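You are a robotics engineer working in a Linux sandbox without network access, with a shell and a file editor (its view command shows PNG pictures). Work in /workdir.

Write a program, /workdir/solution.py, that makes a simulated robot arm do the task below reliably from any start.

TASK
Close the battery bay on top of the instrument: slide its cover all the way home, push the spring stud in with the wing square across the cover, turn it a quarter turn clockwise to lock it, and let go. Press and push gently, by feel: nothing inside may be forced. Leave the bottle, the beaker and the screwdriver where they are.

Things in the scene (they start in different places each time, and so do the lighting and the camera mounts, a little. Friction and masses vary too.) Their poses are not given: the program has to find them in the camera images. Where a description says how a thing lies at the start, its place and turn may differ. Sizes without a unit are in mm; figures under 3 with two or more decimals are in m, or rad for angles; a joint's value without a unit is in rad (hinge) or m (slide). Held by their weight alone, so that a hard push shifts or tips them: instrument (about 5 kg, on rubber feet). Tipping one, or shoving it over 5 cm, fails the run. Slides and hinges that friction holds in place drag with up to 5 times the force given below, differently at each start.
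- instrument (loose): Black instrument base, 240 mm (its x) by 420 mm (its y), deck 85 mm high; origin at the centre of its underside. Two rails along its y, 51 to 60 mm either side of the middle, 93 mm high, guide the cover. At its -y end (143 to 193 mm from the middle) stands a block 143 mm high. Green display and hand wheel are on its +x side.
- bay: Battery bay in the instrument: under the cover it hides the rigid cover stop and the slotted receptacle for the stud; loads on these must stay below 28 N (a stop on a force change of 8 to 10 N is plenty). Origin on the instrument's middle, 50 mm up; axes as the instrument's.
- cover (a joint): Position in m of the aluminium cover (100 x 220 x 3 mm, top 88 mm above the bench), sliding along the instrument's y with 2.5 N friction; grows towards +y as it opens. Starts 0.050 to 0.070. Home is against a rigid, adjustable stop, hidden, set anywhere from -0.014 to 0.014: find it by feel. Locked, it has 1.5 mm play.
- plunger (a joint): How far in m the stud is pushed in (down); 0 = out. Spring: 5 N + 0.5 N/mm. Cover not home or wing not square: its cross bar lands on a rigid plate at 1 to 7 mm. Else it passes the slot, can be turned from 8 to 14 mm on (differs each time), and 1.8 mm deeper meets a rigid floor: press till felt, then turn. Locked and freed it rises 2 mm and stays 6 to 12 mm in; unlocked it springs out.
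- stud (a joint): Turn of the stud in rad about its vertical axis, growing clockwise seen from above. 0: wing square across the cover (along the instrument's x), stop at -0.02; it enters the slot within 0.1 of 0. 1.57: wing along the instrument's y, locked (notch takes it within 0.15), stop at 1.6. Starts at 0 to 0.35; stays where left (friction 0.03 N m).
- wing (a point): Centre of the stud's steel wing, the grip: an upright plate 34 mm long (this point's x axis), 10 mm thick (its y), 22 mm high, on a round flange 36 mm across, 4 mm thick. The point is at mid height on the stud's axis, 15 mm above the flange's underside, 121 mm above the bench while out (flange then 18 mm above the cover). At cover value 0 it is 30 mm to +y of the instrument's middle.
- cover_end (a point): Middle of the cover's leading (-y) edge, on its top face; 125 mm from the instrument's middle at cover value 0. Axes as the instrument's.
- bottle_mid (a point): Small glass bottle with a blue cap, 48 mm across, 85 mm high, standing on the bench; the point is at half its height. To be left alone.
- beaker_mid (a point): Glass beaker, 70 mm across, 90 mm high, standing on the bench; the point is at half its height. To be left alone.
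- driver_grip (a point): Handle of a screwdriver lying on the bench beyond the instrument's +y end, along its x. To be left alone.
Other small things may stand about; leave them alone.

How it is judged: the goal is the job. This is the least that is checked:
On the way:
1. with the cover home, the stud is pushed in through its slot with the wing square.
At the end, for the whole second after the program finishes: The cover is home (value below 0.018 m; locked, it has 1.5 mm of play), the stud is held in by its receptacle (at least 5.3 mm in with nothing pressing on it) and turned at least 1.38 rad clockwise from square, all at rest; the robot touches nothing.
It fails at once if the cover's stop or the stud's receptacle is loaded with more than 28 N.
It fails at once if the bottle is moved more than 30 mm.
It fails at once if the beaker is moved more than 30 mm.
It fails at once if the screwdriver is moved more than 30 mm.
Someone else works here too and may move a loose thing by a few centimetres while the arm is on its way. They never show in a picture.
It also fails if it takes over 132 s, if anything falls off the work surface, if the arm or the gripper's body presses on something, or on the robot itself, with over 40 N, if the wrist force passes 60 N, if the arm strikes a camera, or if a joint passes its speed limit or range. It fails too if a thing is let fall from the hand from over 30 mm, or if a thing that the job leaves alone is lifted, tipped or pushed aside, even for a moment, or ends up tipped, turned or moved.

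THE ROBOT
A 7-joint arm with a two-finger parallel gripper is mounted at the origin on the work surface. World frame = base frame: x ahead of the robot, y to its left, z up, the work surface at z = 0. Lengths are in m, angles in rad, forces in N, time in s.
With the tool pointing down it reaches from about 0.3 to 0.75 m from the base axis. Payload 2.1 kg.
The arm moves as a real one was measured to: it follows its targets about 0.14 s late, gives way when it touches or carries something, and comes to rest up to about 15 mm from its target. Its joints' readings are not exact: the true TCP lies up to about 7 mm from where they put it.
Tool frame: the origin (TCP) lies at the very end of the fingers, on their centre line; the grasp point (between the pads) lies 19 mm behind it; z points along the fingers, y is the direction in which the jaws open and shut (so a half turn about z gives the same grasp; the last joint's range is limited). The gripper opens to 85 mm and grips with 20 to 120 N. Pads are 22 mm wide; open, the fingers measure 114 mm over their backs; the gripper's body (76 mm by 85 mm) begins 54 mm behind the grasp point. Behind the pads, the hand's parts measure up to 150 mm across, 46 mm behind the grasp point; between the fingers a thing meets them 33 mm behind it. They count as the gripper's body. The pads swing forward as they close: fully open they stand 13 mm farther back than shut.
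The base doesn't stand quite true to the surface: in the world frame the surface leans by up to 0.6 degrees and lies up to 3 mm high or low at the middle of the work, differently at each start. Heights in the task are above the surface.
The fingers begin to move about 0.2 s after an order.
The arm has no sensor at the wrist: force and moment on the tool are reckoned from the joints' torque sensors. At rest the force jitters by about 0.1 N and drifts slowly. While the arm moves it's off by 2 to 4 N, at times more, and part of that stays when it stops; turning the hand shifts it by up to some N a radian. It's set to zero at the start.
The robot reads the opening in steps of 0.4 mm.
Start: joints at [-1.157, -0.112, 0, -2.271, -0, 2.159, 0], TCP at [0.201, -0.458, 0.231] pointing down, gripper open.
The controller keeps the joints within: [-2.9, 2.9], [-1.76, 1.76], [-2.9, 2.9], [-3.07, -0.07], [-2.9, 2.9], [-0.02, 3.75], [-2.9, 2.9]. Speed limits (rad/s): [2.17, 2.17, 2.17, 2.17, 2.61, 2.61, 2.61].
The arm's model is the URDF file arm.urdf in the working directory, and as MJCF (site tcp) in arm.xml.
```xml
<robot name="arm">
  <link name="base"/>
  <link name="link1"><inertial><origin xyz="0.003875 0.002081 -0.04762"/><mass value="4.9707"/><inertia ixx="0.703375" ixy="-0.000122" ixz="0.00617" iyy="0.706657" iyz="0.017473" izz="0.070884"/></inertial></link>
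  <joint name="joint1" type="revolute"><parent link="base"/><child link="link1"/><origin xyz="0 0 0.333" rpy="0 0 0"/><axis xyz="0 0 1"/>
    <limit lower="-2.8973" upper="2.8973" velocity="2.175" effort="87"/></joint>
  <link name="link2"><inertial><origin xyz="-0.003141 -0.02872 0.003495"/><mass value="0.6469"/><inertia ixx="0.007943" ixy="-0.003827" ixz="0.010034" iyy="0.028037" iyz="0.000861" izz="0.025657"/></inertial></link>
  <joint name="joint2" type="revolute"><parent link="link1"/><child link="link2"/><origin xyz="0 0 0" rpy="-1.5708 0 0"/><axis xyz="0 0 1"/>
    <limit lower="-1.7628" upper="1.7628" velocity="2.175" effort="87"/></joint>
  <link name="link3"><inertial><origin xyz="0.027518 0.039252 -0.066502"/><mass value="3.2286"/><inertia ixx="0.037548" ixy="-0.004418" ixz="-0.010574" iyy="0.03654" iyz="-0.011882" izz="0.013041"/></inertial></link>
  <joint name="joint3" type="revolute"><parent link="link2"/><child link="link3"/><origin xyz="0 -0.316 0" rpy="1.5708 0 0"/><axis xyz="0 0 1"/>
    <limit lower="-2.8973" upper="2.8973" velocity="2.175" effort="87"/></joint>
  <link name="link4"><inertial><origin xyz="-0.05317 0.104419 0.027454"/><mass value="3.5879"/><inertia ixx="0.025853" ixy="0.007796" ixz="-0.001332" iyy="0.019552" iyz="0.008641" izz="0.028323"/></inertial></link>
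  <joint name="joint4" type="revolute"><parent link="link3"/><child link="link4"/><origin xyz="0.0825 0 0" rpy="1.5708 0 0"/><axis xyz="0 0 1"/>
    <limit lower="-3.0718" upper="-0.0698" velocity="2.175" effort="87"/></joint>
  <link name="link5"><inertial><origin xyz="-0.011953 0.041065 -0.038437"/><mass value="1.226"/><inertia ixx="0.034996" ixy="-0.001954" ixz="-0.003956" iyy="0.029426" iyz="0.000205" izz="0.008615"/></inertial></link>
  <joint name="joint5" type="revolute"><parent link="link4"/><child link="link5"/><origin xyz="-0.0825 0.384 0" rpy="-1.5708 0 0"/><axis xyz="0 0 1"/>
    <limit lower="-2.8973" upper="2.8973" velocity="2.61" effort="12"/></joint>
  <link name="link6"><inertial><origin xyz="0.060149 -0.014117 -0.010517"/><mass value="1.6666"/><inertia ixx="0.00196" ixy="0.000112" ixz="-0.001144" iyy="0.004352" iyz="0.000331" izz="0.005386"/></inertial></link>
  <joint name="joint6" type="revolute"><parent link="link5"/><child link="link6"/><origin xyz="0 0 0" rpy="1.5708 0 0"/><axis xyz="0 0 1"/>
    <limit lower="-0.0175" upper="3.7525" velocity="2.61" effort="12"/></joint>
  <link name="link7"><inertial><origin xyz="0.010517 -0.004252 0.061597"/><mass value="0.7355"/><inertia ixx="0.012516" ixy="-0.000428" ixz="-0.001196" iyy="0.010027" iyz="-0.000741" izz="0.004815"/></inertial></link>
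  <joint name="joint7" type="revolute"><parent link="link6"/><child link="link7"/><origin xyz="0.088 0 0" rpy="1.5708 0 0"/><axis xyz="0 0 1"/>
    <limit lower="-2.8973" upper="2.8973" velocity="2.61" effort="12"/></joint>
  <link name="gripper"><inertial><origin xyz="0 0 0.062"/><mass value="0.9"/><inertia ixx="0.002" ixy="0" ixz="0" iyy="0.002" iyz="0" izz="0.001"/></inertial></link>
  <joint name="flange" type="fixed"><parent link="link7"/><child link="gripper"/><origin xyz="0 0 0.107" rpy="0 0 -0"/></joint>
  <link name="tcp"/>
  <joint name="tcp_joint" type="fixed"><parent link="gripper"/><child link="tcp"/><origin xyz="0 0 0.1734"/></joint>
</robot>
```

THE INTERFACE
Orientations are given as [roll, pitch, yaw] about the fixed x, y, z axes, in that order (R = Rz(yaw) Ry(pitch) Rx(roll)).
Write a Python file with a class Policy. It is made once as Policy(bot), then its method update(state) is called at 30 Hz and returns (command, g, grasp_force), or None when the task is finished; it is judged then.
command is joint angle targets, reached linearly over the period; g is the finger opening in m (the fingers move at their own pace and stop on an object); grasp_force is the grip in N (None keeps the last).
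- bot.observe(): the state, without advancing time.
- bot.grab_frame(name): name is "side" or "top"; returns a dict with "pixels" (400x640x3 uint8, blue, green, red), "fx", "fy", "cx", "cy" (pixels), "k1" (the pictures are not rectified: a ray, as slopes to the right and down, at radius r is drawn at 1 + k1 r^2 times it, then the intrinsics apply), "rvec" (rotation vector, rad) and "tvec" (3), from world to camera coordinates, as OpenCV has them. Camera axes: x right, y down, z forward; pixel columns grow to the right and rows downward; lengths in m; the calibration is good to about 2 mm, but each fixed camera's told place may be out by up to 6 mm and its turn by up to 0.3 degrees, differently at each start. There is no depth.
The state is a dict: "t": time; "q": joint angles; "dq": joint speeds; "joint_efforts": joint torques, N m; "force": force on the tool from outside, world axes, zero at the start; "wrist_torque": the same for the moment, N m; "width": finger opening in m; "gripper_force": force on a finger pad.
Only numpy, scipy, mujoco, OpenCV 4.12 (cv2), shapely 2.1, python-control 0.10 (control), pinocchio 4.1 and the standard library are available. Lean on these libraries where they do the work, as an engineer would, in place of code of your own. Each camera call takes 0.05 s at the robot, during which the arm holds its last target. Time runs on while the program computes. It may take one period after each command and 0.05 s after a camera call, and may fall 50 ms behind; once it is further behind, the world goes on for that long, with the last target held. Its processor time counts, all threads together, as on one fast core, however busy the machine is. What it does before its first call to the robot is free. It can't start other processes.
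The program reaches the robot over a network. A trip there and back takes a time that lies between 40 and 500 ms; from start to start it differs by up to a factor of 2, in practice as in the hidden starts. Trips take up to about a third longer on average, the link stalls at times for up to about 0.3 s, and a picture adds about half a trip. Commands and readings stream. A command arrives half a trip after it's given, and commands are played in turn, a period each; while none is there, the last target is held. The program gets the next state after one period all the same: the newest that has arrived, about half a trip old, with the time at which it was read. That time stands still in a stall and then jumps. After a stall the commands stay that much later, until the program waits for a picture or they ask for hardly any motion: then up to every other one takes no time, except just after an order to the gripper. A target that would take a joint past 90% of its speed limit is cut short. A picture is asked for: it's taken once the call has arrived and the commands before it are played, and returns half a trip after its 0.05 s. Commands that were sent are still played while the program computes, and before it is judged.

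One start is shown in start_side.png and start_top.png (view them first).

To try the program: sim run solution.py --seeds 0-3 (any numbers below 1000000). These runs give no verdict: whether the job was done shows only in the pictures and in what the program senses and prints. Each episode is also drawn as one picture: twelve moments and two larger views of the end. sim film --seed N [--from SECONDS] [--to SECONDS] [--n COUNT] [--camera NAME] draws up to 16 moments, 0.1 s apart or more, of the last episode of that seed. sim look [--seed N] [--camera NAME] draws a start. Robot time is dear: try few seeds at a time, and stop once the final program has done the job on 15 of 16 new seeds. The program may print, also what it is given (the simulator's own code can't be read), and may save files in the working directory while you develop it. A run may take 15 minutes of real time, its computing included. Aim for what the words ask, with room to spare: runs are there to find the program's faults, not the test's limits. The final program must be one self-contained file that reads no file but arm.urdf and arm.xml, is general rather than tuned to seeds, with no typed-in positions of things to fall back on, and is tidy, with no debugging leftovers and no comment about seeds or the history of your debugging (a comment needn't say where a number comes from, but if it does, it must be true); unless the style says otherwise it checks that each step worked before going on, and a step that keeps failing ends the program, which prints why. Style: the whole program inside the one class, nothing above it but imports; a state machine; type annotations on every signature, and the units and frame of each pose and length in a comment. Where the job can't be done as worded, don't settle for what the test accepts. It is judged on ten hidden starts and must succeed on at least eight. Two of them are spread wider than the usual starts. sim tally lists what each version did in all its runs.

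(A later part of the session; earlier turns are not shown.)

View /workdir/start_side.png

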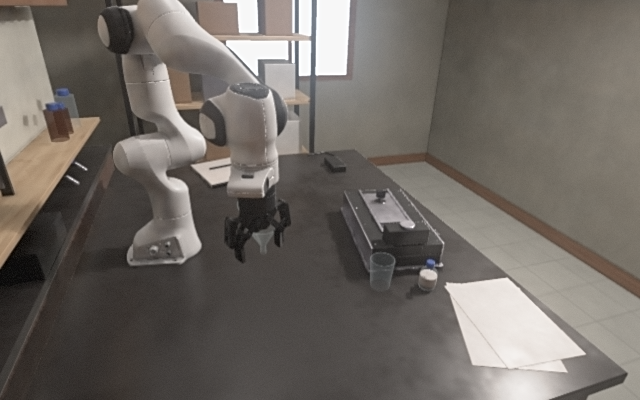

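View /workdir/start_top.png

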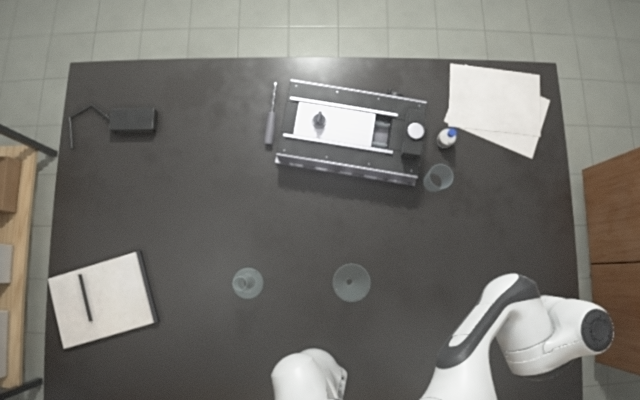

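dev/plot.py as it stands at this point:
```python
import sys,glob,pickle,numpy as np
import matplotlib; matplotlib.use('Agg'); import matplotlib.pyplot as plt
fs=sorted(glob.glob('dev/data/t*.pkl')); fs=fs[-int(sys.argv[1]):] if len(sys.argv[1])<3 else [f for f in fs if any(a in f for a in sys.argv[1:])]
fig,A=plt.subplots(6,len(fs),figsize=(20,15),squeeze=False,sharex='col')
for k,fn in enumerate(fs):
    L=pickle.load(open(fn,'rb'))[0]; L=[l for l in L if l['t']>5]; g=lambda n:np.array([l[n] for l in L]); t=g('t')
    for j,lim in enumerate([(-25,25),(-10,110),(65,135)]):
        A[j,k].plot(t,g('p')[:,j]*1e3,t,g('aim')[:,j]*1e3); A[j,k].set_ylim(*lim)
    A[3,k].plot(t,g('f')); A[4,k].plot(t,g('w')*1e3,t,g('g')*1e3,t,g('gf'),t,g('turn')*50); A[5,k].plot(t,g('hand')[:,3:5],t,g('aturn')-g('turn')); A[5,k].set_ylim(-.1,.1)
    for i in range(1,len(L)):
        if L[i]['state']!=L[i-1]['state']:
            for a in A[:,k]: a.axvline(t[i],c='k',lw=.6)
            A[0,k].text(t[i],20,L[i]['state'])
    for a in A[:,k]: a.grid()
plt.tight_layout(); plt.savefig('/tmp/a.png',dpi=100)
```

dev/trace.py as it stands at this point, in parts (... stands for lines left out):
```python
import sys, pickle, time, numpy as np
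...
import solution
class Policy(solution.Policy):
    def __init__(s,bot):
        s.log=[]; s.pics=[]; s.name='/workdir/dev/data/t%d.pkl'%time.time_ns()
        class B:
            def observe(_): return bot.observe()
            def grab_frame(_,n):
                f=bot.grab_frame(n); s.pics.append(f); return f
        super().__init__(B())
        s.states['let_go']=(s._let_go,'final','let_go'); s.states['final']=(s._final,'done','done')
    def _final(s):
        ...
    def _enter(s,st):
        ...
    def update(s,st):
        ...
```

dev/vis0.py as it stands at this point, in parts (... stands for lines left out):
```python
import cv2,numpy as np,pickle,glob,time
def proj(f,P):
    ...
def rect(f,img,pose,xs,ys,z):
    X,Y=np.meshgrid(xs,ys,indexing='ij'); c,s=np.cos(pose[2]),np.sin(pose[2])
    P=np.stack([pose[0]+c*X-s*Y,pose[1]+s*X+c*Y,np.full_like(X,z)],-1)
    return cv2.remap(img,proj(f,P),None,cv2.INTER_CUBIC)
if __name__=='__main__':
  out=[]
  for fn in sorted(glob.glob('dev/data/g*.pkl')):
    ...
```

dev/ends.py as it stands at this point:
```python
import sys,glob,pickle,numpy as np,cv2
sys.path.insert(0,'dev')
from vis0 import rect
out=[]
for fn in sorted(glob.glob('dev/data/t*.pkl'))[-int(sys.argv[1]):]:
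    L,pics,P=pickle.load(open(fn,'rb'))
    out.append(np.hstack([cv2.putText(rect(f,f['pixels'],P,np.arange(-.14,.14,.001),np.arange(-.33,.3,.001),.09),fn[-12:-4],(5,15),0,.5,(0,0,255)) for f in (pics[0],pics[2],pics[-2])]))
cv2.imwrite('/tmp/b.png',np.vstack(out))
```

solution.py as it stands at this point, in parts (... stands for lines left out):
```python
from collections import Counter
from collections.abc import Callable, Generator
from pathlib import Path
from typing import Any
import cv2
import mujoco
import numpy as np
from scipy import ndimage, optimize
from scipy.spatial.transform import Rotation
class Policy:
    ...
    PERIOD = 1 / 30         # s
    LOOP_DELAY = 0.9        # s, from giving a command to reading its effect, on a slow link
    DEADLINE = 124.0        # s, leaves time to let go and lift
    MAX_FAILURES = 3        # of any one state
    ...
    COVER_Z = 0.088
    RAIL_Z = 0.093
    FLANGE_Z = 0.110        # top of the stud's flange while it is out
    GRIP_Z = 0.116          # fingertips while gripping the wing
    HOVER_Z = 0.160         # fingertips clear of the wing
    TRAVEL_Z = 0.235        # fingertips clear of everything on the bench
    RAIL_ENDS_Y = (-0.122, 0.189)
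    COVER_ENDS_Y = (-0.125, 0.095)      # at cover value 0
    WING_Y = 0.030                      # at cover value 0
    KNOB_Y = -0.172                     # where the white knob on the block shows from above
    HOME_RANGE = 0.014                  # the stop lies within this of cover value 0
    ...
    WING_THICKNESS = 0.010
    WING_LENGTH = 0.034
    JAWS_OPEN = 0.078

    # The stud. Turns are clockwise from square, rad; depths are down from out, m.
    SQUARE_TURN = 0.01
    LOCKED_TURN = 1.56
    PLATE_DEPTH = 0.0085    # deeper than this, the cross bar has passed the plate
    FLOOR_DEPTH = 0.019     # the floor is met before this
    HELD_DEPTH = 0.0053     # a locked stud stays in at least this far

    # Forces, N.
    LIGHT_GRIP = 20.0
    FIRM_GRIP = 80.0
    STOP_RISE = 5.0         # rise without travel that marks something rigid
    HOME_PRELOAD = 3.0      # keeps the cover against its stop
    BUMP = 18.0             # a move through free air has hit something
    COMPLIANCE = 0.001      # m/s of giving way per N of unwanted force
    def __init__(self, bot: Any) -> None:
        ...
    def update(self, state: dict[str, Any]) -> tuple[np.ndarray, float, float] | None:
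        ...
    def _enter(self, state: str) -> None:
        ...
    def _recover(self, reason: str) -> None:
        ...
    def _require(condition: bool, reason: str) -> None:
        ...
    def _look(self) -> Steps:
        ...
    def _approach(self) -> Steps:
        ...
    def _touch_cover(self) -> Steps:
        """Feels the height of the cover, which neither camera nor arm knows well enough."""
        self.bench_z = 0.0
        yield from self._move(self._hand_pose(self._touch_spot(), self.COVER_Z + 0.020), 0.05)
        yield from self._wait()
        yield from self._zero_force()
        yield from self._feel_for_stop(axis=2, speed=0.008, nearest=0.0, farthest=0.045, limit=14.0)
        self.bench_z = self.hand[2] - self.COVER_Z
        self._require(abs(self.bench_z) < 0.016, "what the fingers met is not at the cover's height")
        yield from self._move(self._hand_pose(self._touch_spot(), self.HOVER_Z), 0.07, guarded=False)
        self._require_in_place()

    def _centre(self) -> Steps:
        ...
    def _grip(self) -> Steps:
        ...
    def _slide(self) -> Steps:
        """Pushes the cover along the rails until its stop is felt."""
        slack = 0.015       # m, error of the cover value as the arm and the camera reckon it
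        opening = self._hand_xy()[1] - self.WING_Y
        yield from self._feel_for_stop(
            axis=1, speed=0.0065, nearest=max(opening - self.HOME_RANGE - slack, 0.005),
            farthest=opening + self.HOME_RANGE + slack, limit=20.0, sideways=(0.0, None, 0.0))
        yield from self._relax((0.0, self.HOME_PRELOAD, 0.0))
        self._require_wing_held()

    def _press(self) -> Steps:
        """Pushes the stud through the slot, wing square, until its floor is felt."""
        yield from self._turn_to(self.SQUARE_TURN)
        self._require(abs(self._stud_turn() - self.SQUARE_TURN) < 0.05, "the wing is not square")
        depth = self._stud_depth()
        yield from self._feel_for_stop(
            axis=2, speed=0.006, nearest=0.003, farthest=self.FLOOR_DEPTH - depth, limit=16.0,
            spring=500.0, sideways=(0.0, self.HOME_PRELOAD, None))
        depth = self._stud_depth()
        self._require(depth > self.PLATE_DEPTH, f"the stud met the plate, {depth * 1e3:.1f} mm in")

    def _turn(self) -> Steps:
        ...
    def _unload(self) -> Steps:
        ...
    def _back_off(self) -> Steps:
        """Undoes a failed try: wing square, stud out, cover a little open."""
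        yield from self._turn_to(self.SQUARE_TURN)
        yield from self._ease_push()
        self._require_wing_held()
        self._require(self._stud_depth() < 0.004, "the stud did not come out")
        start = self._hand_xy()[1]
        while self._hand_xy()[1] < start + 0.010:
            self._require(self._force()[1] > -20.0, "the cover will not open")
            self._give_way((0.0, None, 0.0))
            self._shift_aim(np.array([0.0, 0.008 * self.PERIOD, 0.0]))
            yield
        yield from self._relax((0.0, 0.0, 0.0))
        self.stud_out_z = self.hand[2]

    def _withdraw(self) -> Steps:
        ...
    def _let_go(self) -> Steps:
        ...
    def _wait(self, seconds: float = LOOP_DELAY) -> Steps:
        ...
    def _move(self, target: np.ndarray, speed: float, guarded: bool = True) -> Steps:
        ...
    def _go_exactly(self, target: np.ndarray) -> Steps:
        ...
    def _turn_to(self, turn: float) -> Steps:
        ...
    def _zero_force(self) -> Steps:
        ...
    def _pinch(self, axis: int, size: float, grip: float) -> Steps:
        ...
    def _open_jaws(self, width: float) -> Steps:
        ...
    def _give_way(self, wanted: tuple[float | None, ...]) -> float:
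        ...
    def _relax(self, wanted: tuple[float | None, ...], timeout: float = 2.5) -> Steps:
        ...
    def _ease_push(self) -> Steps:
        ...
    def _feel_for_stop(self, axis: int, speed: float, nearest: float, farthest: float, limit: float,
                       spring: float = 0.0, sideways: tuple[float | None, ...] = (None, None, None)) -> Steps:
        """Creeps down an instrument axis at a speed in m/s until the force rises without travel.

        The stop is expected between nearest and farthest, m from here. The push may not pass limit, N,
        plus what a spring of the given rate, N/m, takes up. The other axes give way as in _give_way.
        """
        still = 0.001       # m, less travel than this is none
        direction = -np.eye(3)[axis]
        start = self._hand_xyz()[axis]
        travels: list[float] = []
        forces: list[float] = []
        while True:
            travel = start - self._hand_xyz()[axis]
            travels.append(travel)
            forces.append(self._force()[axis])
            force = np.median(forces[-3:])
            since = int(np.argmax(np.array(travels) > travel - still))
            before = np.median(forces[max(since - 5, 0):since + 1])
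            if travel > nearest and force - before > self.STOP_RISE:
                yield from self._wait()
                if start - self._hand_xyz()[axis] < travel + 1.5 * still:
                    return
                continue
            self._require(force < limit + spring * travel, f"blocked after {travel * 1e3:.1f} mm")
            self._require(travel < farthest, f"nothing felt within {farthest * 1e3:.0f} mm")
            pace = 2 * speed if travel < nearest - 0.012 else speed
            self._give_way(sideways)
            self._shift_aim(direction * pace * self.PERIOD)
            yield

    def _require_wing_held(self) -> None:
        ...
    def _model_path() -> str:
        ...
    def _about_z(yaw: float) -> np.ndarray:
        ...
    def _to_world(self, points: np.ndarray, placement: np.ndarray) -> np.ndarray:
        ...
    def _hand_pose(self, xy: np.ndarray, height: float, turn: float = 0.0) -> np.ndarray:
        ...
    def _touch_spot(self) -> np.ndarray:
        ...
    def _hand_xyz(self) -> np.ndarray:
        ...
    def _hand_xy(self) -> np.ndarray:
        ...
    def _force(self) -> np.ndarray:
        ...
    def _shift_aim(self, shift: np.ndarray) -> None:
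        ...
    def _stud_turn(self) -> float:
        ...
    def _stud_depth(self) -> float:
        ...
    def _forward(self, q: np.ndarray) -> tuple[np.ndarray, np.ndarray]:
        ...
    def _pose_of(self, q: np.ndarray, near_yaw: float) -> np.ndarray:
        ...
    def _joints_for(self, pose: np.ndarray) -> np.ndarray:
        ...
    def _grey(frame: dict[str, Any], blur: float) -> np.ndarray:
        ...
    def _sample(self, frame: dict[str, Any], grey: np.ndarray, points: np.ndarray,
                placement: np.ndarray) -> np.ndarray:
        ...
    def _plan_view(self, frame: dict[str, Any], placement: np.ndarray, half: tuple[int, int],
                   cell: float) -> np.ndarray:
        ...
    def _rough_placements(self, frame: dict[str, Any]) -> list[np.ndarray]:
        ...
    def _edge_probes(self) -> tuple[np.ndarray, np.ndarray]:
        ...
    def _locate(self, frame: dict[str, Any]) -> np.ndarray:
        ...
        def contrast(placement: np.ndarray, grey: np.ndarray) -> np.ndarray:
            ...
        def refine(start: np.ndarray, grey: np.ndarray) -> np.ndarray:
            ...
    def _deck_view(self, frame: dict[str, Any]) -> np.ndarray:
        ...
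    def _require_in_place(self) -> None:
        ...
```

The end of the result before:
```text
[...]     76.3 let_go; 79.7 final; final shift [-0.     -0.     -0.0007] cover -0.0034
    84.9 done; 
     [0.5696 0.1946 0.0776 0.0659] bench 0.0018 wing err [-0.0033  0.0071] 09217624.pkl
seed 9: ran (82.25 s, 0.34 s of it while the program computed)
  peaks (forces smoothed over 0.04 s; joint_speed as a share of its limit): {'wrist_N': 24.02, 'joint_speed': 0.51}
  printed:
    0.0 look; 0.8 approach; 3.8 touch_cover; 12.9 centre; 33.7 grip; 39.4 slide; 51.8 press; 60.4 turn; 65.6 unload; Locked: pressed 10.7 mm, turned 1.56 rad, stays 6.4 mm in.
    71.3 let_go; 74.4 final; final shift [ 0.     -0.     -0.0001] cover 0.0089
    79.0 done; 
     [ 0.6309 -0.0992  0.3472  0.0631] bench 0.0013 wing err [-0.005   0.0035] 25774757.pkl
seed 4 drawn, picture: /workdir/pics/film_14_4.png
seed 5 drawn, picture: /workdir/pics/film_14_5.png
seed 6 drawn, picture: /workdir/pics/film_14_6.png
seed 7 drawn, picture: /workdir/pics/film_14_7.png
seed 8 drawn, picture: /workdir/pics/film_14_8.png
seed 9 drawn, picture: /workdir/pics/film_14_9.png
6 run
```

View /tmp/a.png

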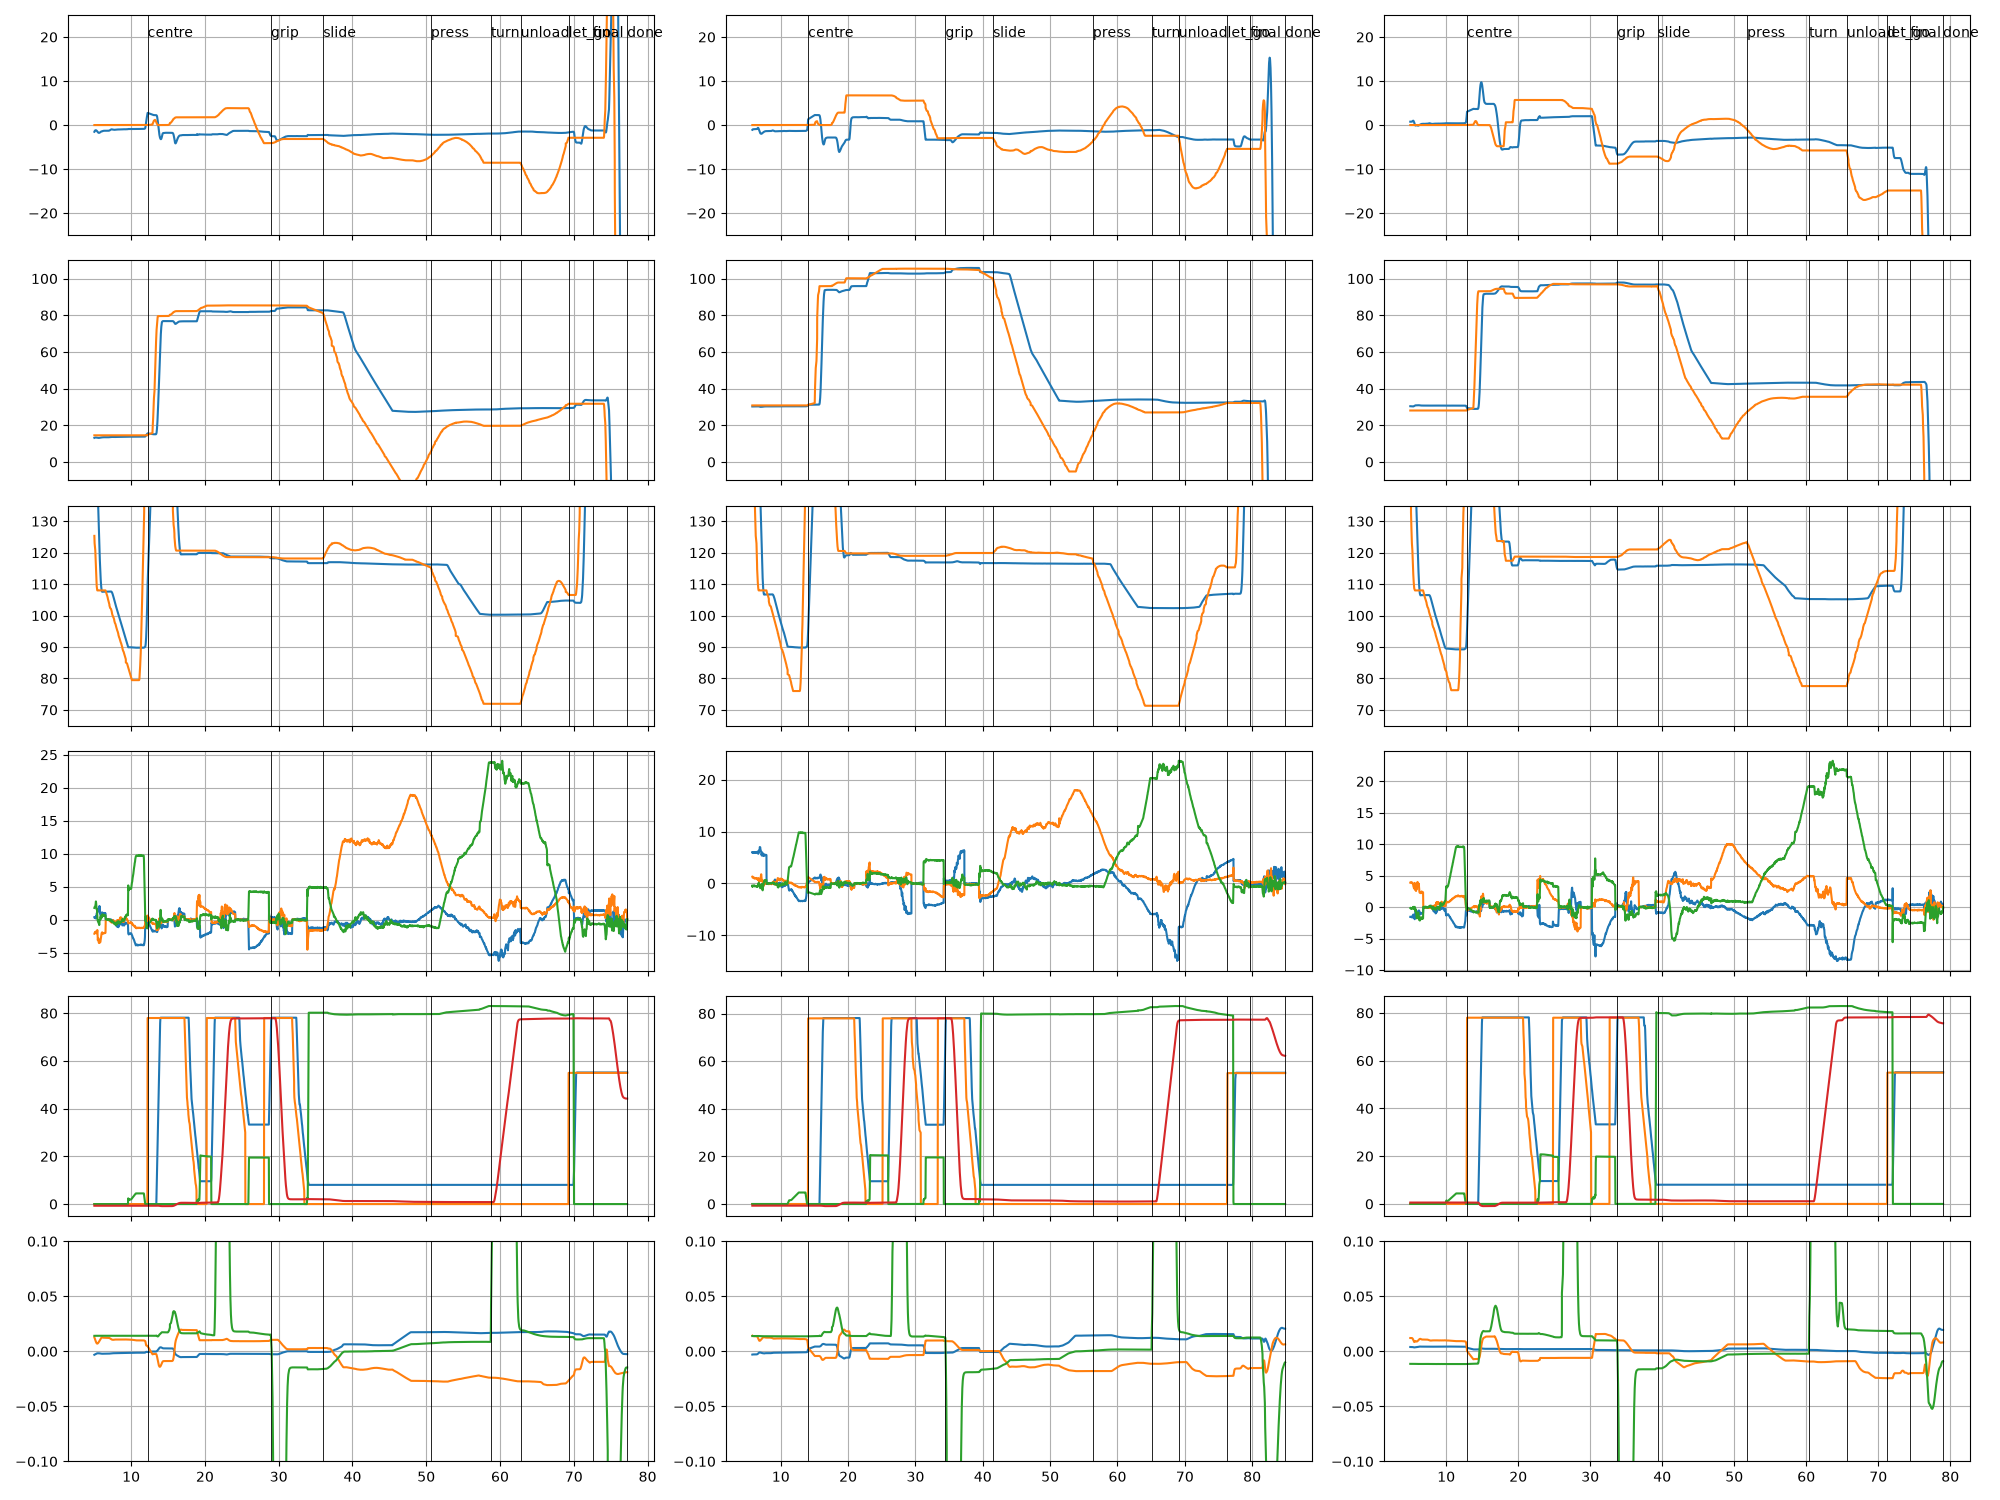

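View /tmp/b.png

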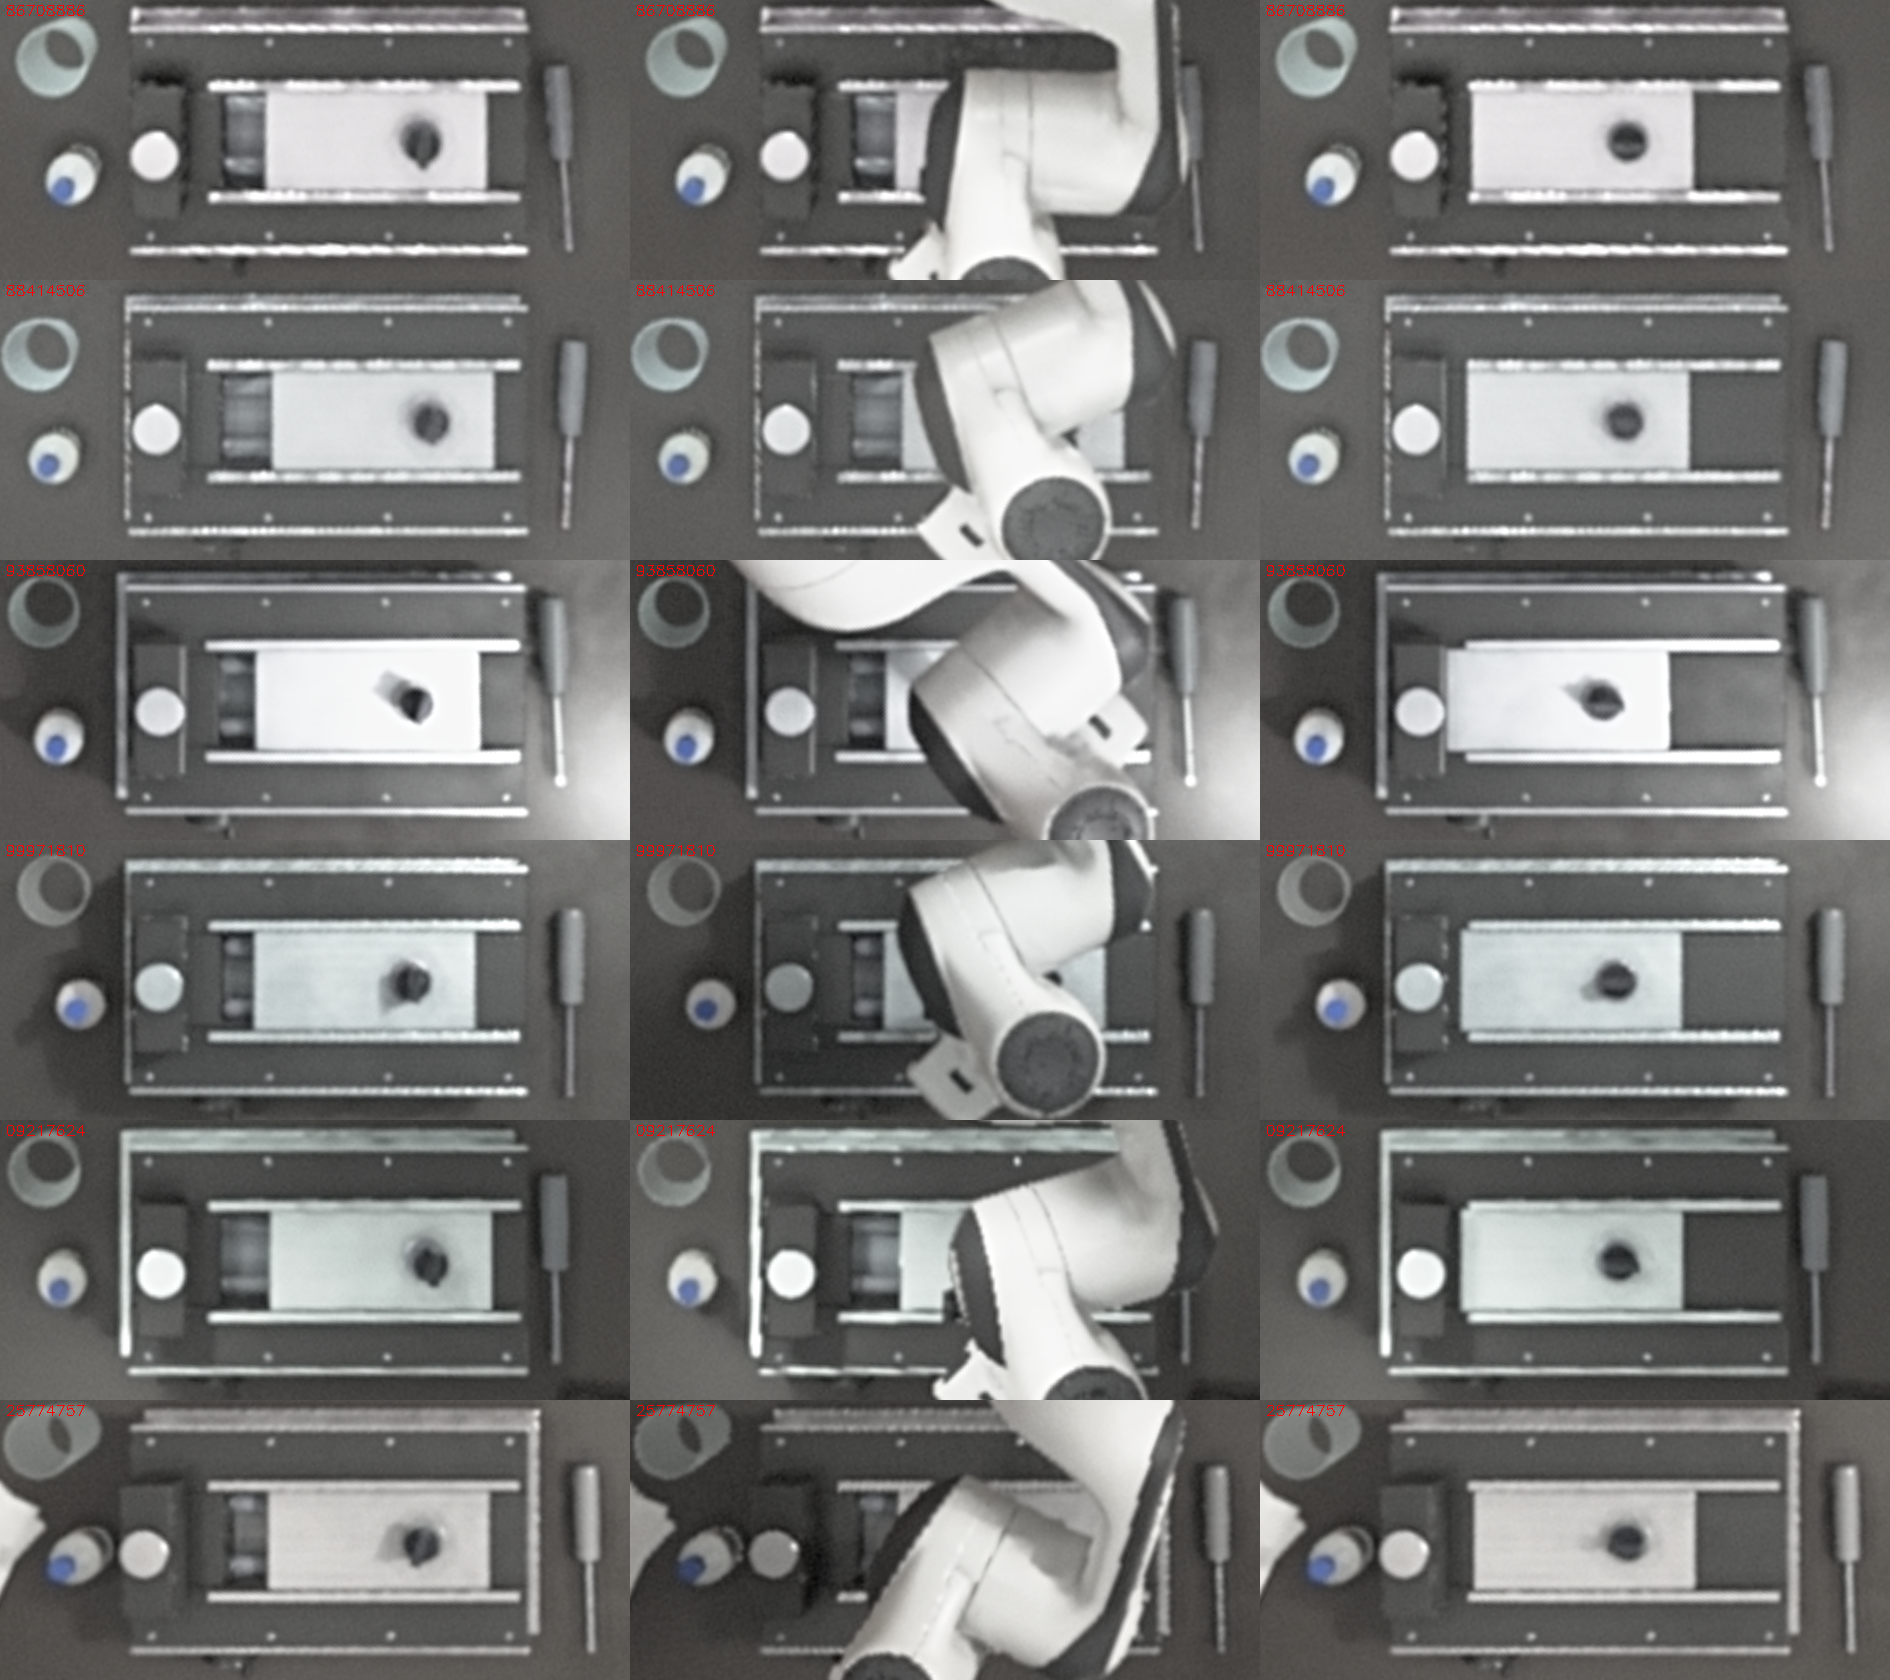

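```bash
cd /workdir; python - <<'E'
s=open('solution.py').read()
def R(a,b):
    global s
    assert s.count(a)==1,a
    s=s.replace(a,b)
R("HELD_DEPTH = 0.0053     # a locked stud stays in at least this far","HELD_DEPTH = 0.004      # parts a free stud, which comes out, from a locked one, 6 mm in or more")
R("slack = 0.015 ","slack = 0.018 ")
R("""        yield from self._relax((0.0, self.HOME_PRELOAD, 0.0))
        self._require_wing_held()
""","""        yield from self._relax((0.0, self.HOME_PRELOAD, 0.0))
        self._require_wing_held()
        self.stud_out_z = self.hand[2]
""")
R("""        yield from self._relax((0.0, 0.0, 0.0))
        self.stud_out_z = self.hand[2]
""","""        yield from self._relax((0.0, 0.0, 0.0))
""")
R("self._stud_depth() < 0.004","self._stud_depth() < self.HELD_DEPTH")
R("""        depth = self._stud_depth()
        yield from self._feel_for_stop(
            axis=2, speed=0.006, nearest=0.003, farthest=self.FLOOR_DEPTH - depth, limit=16.0,""","""        yield from self._feel_for_stop(
            axis=2, speed=0.006, nearest=0.003, farthest=self.FLOOR_DEPTH, limit=16.0,""")
R("FLOOR_DEPTH = 0.019 ","FLOOR_DEPTH = 0.020 ")
R("""            if travel > nearest and force - before > self.STOP_RISE:
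""","""            at_limit = force > limit + spring * travel
            if travel > nearest and (force - before > self.STOP_RISE or at_limit):
""")
R("self._require(force < limit + spring * travel, f","self._require(not at_limit, f")
R("""            pace = 2 * speed""","""            self._require(self.reading["t"] < until, "the hand makes no headway")
            pace = 2 * speed""")
R("""        travels: list[float] = []
""","""        until = self.reading["t"] + farthest / speed + 12.0
        travels: list[float] = []
""")
open('solution.py','w').write(s)
E
cat > dev/fault.py <<'E'
import sys; sys.path.insert(0,'/workdir/dev')
import numpy as np, cv2, importlib.util
sp=importlib.util.spec_from_file_location('tr','/workdir/dev/trace.py'); tr=importlib.util.module_from_spec(sp); sp.loader.exec_module(tr)
class Policy(tr.Policy):
    "first picture stale by 3 cm; first slide stops 8 mm or more short"
    n=0; m=0
    def _locate(s,f):
        s.n+=1
        if s.n==1: f['tvec']=f['tvec']+cv2.Rodrigues(f['rvec'])[0]@np.array([.008,.029,0])
        return super()._locate(f)
    def _feel_for_stop(s,axis,**k):
        if axis==1: s.m+=1
        if axis==1 and s.m==1:
            while s._hand_xy()[1]>.03+.034:
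                s._give_way((0,None,0)); s._shift_aim(np.array([0,-.012/30,0])); yield
        else: yield from super()._feel_for_stop(axis,**k)
E
sim run dev/fault.py --seeds 10-10;sim run dev/fault.py --seeds 12-12; python dev/plot.py 2
```

```bash
cd /workdir; mkdir -p dev/looks; for s in $(seq 500 547); do cp $(sim look --seed $s --camera top | cut -d' ' -f2) dev/looks/$s.png; done
cat > dev/vtest.py <<'E'
import sys,glob,pickle,numpy as np,cv2
sys.path.insert(0,'.'); import solution
class B:
    def observe(s): return dict(q=[-1.157,-.112,0,-2.271,0,2.159,0],width=.085)
p=solution.Policy(B()); f0=pickle.load(open(sorted(glob.glob('dev/data/g*'))[1],'rb'))['top'][0]; pairs,sl=p._edge_probes(); out=[]
for fn in sorted(glob.glob('dev/looks/*')):
    f=dict(f0,pixels=cv2.imread(fn))
    try: P=p._locate(f)
    except RuntimeError: print(fn,'FAIL'); continue
    c=np.subtract(*p._sample(f,p._grey(f,.8),pairs+sl*P[3],P)); y=.03+P[3]
    v=p._sample(f,p._grey(f,2),np.array([[0,y,.11],[0,y-.09,.088],[0,-.168,.148],[.085,0,.085]]),P)
    print(fn[-7:-4],P.round(3),'r %.2f'%np.linalg.norm(p._to_world(np.array([0,y,0]),P)),'sup %.2f'%(c>8).mean(),v.round())
    out.append(p._plan_view(f,P,(65,110),.002))
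cv2.imwrite('/tmp/b.png',np.vstack([np.hstack(out[i:i+8]) for i in range(0,len(out)-7,8)]))
E
python dev/vtest.py
```

View /tmp/a.png

View /tmp/b.png

```text
seed 10: ran (114.52 s, 0.54 s of it while the program computed)
  peaks (forces smoothed over 0.04 s; joint_speed as a share of its limit): {'wrist_N': 21.88, 'joint_speed': 0.51}
  printed:
    0.0 look; 0.6 approach; 'approach' failed at 3.6 s: the instrument is not seen where it was.
    3.6 withdraw; 9.9 look; 10.6 approach; 13.7 touch_cover; 22.2 centre; 39.1 grip; 44.5 slide; 50.1 press; 'press' failed at 58.0 s: blocked after 2.7 mm.
    58.0 back_off; 70.3 slide; 85.6 press; 93.3 turn; 98.6 unload; Locked: pressed 11.3 mm, turned 1.56 rad, stays 7.0 mm in.
    104.0 let_go; 107.0 final; final shift [-0.0006 -0.0142  0.0007] cover 0.0044
    111.8 done; 
     [ 0.6741 -0.1188 -0.0471  0.0453] bench 0.003 wing err [0.0006 0.0051] 37016362.pkl
seed 10 drawn, picture: /workdir/pics/film_15_10.png
1 run
seed 12: ran (118.87 s, 0.47 s of it while the program computed)
  peaks (forces smoothed over 0.04 s; joint_speed as a share of its limit): {'wrist_N': 26.96, 'joint_speed': 0.51}
  printed:
    0.0 look; 0.6 approach; 'approach' failed at 3.9 s: the instrument is not seen where it was.
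    3.9 withdraw; 10.6 look; 11.5 approach; 14.8 touch_cover; 23.7 centre; 40.6 grip; 46.0 slide; 52.2 press; 'press' failed at 60.7 s: the stud met the plate, 6.8 mm in.
    60.7 back_off; 72.9 slide; 87.0 press; 96.3 turn; 101.4 unload; Locked: pressed 15.8 mm, turned 1.57 rad, stays 11.5 mm in.
    107.7 let_go; 111.0 final; final shift [ 0.      0.     -0.0002] cover 0.0033
    115.8 done; 
     [0.4434 0.136  0.2425 0.0553] bench 0.0019 wing err [-0.003  0.001] 21989212.pkl
seed 12 drawn, picture: /workdir/pics/film_16_12.png
1 run
```

```text
500 [ 0.547  0.012 -0.108  0.058] r 0.57 sup 1.00 [111. 246. 244. 116.]
501 [0.518 0.103 0.131 0.066] r 0.54 sup 1.00 [ 80. 212. 233.  84.]
502 [ 0.622  0.065 -0.047  0.058] r 0.64 sup 1.00 [ 79. 226. 245.  96.]
503 [ 0.578 -0.091 -0.104  0.068] r 0.59 sup 1.00 [ 90. 232. 216.  91.]
504 [ 0.514 -0.142  0.024  0.064] r 0.51 sup 1.00 [ 88. 233. 245.  98.]
505 [0.665 0.007 0.291 0.066] r 0.65 sup 0.78 [151. 247. 248. 176.]
506 [ 0.635 -0.127 -0.277  0.061] r 0.66 sup 1.00 [ 88. 229. 233.  86.]
507 [0.465 0.036 0.498 0.049] r 0.44 sup 1.00 [ 98. 246. 236. 114.]
508 [ 0.645 -0.199 -0.371  0.054] r 0.69 sup 1.00 [106. 242. 248. 120.]
509 [0.461 0.196 0.572 0.067] r 0.49 sup 1.00 [ 82. 213. 218.  79.]
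510 [ 0.432 -0.057 -0.435  0.049] r 0.47 sup 1.00 [ 89. 224. 233.  96.]
511 [ 0.481 -0.095  0.44   0.061] r 0.44 sup 1.00 [ 64. 196. 218.  78.]
512 [0.618 0.091 0.045 0.054] r 0.64 sup 1.00 [106. 232. 190.  95.]
513 [ 0.602 -0.116 -0.152  0.052] r 0.62 sup 1.00 [ 92. 218. 212.  93.]
514 [ 0.666 -0.019 -0.417  0.062] r 0.71 sup 0.92 [116. 247. 232. 152.]
515 [ 0.633 -0.171 -0.048  0.064] r 0.64 sup 1.00 [107. 239. 211. 103.]
516 [ 0.45   0.134 -0.069  0.062] r 0.51 sup 1.00 [ 83. 227. 240.  95.]
517 [ 0.49   0.053 -0.439  0.071] r 0.55 sup 0.89 [108. 242. 212. 108.]
518 [ 0.654 -0.029  0.233  0.055] r 0.64 sup 0.74 [120. 247. 247. 136.]
519 [ 0.525 -0.038 -0.214  0.054] r 0.54 sup 1.00 [ 92. 232. 246. 102.]
520 [ 0.653  0.011 -0.028  0.063] r 0.66 sup 1.00 [117. 247. 247. 143.]
521 [ 0.448 -0.127 -0.712  0.065] r 0.51 sup 1.00 [ 83. 215. 221.  86.]
522 [ 0.594  0.063 -0.337  0.068] r 0.65 sup 1.00 [ 94. 245. 232. 124.]
523 [ 0.528 -0.01  -0.302  0.063] r 0.56 sup 1.00 [101. 234. 246.  99.]
524 [ 0.485 -0.063 -0.404  0.063] r 0.52 sup 1.00 [ 79. 220. 229.  87.]
525 [ 0.511 -0.069 -0.431  0.06 ] r 0.55 sup 1.00 [ 80. 225. 232.  85.]
526 [ 0.5   -0.007  0.64   0.059] r 0.45 sup 0.85 [120. 242. 221. 111.]
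527 [0.508 0.04  0.215 0.057] r 0.51 sup 1.00 [ 93. 234. 207.  90.]
528 [ 0.63  -0.134 -0.624  0.065] r 0.69 sup 1.00 [105. 240. 225. 103.]
529 [ 0.51  -0.126 -0.647  0.068] r 0.57 sup 1.00 [ 77. 218. 208.  82.]
530 [ 0.477 -0.062  0.384  0.041] r 0.45 sup 0.94 [ 92. 229. 217.  93.]
531 [0.481 0.212 0.277 0.056] r 0.54 sup 1.00 [ 61. 213. 229.  85.]
532 [0.571 0.015 0.848 0.063] r 0.51 sup 1.00 [ 88. 222. 238.  86.]
533 [ 0.516 -0.087 -0.553  0.053] r 0.56 sup 0.87 [135. 236. 207. 111.]
534 [0.604 0.019 0.39  0.057] r 0.58 sup 0.90 [ 95. 238. 212. 106.]
535 [ 0.494 -0.173 -0.035  0.038] r 0.51 sup 0.94 [ 81. 204. 161.  87.]
536 [ 0.6   -0.215  0.466  0.052] r 0.58 sup 0.85 [ 69. 246. 242. 116.]
537 [ 0.412  0.131 -0.136  0.064] r 0.48 sup 1.00 [ 92. 223. 230. 103.]
538 [ 0.596  0.172 -0.148  0.053] r 0.66 sup 1.00 [ 79. 230. 243. 109.]
539 [ 0.569 -0.086 -0.387  0.069] r 0.61 sup 1.00 [ 95. 227. 206.  90.]
540 [ 0.512 -0.073  0.076  0.066] r 0.51 sup 1.00 [ 80. 210. 218.  81.]
dev/looks/541.png FAIL
542 [ 0.532  0.143 -0.259  0.06 ] r 0.60 sup 1.00 [ 72. 243. 245. 105.]
543 [0.64  0.091 0.45  0.06 ] r 0.63 sup 0.89 [109. 247. 226. 130.]
544 [ 0.495  0.001 -0.123  0.057] r 0.51 sup 1.00 [101. 236. 221. 119.]
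545 [ 0.591 -0.045  0.214  0.068] r 0.57 sup 1.00 [ 71. 221. 225.  84.]
546 [ 0.603 -0.146 -0.486  0.063] r 0.65 sup 1.00 [ 78. 222. 247.  86.]
547 [ 0.558 -0.011 -0.205  0.066] r 0.58 sup 1.00 [ 76. 233. 232.  91.]
[ WARN:0@10.358] global loadsave.cpp:1063 imwrite_ Unsupported depth image for selected encoder is fallbacked to CV_8U.
```

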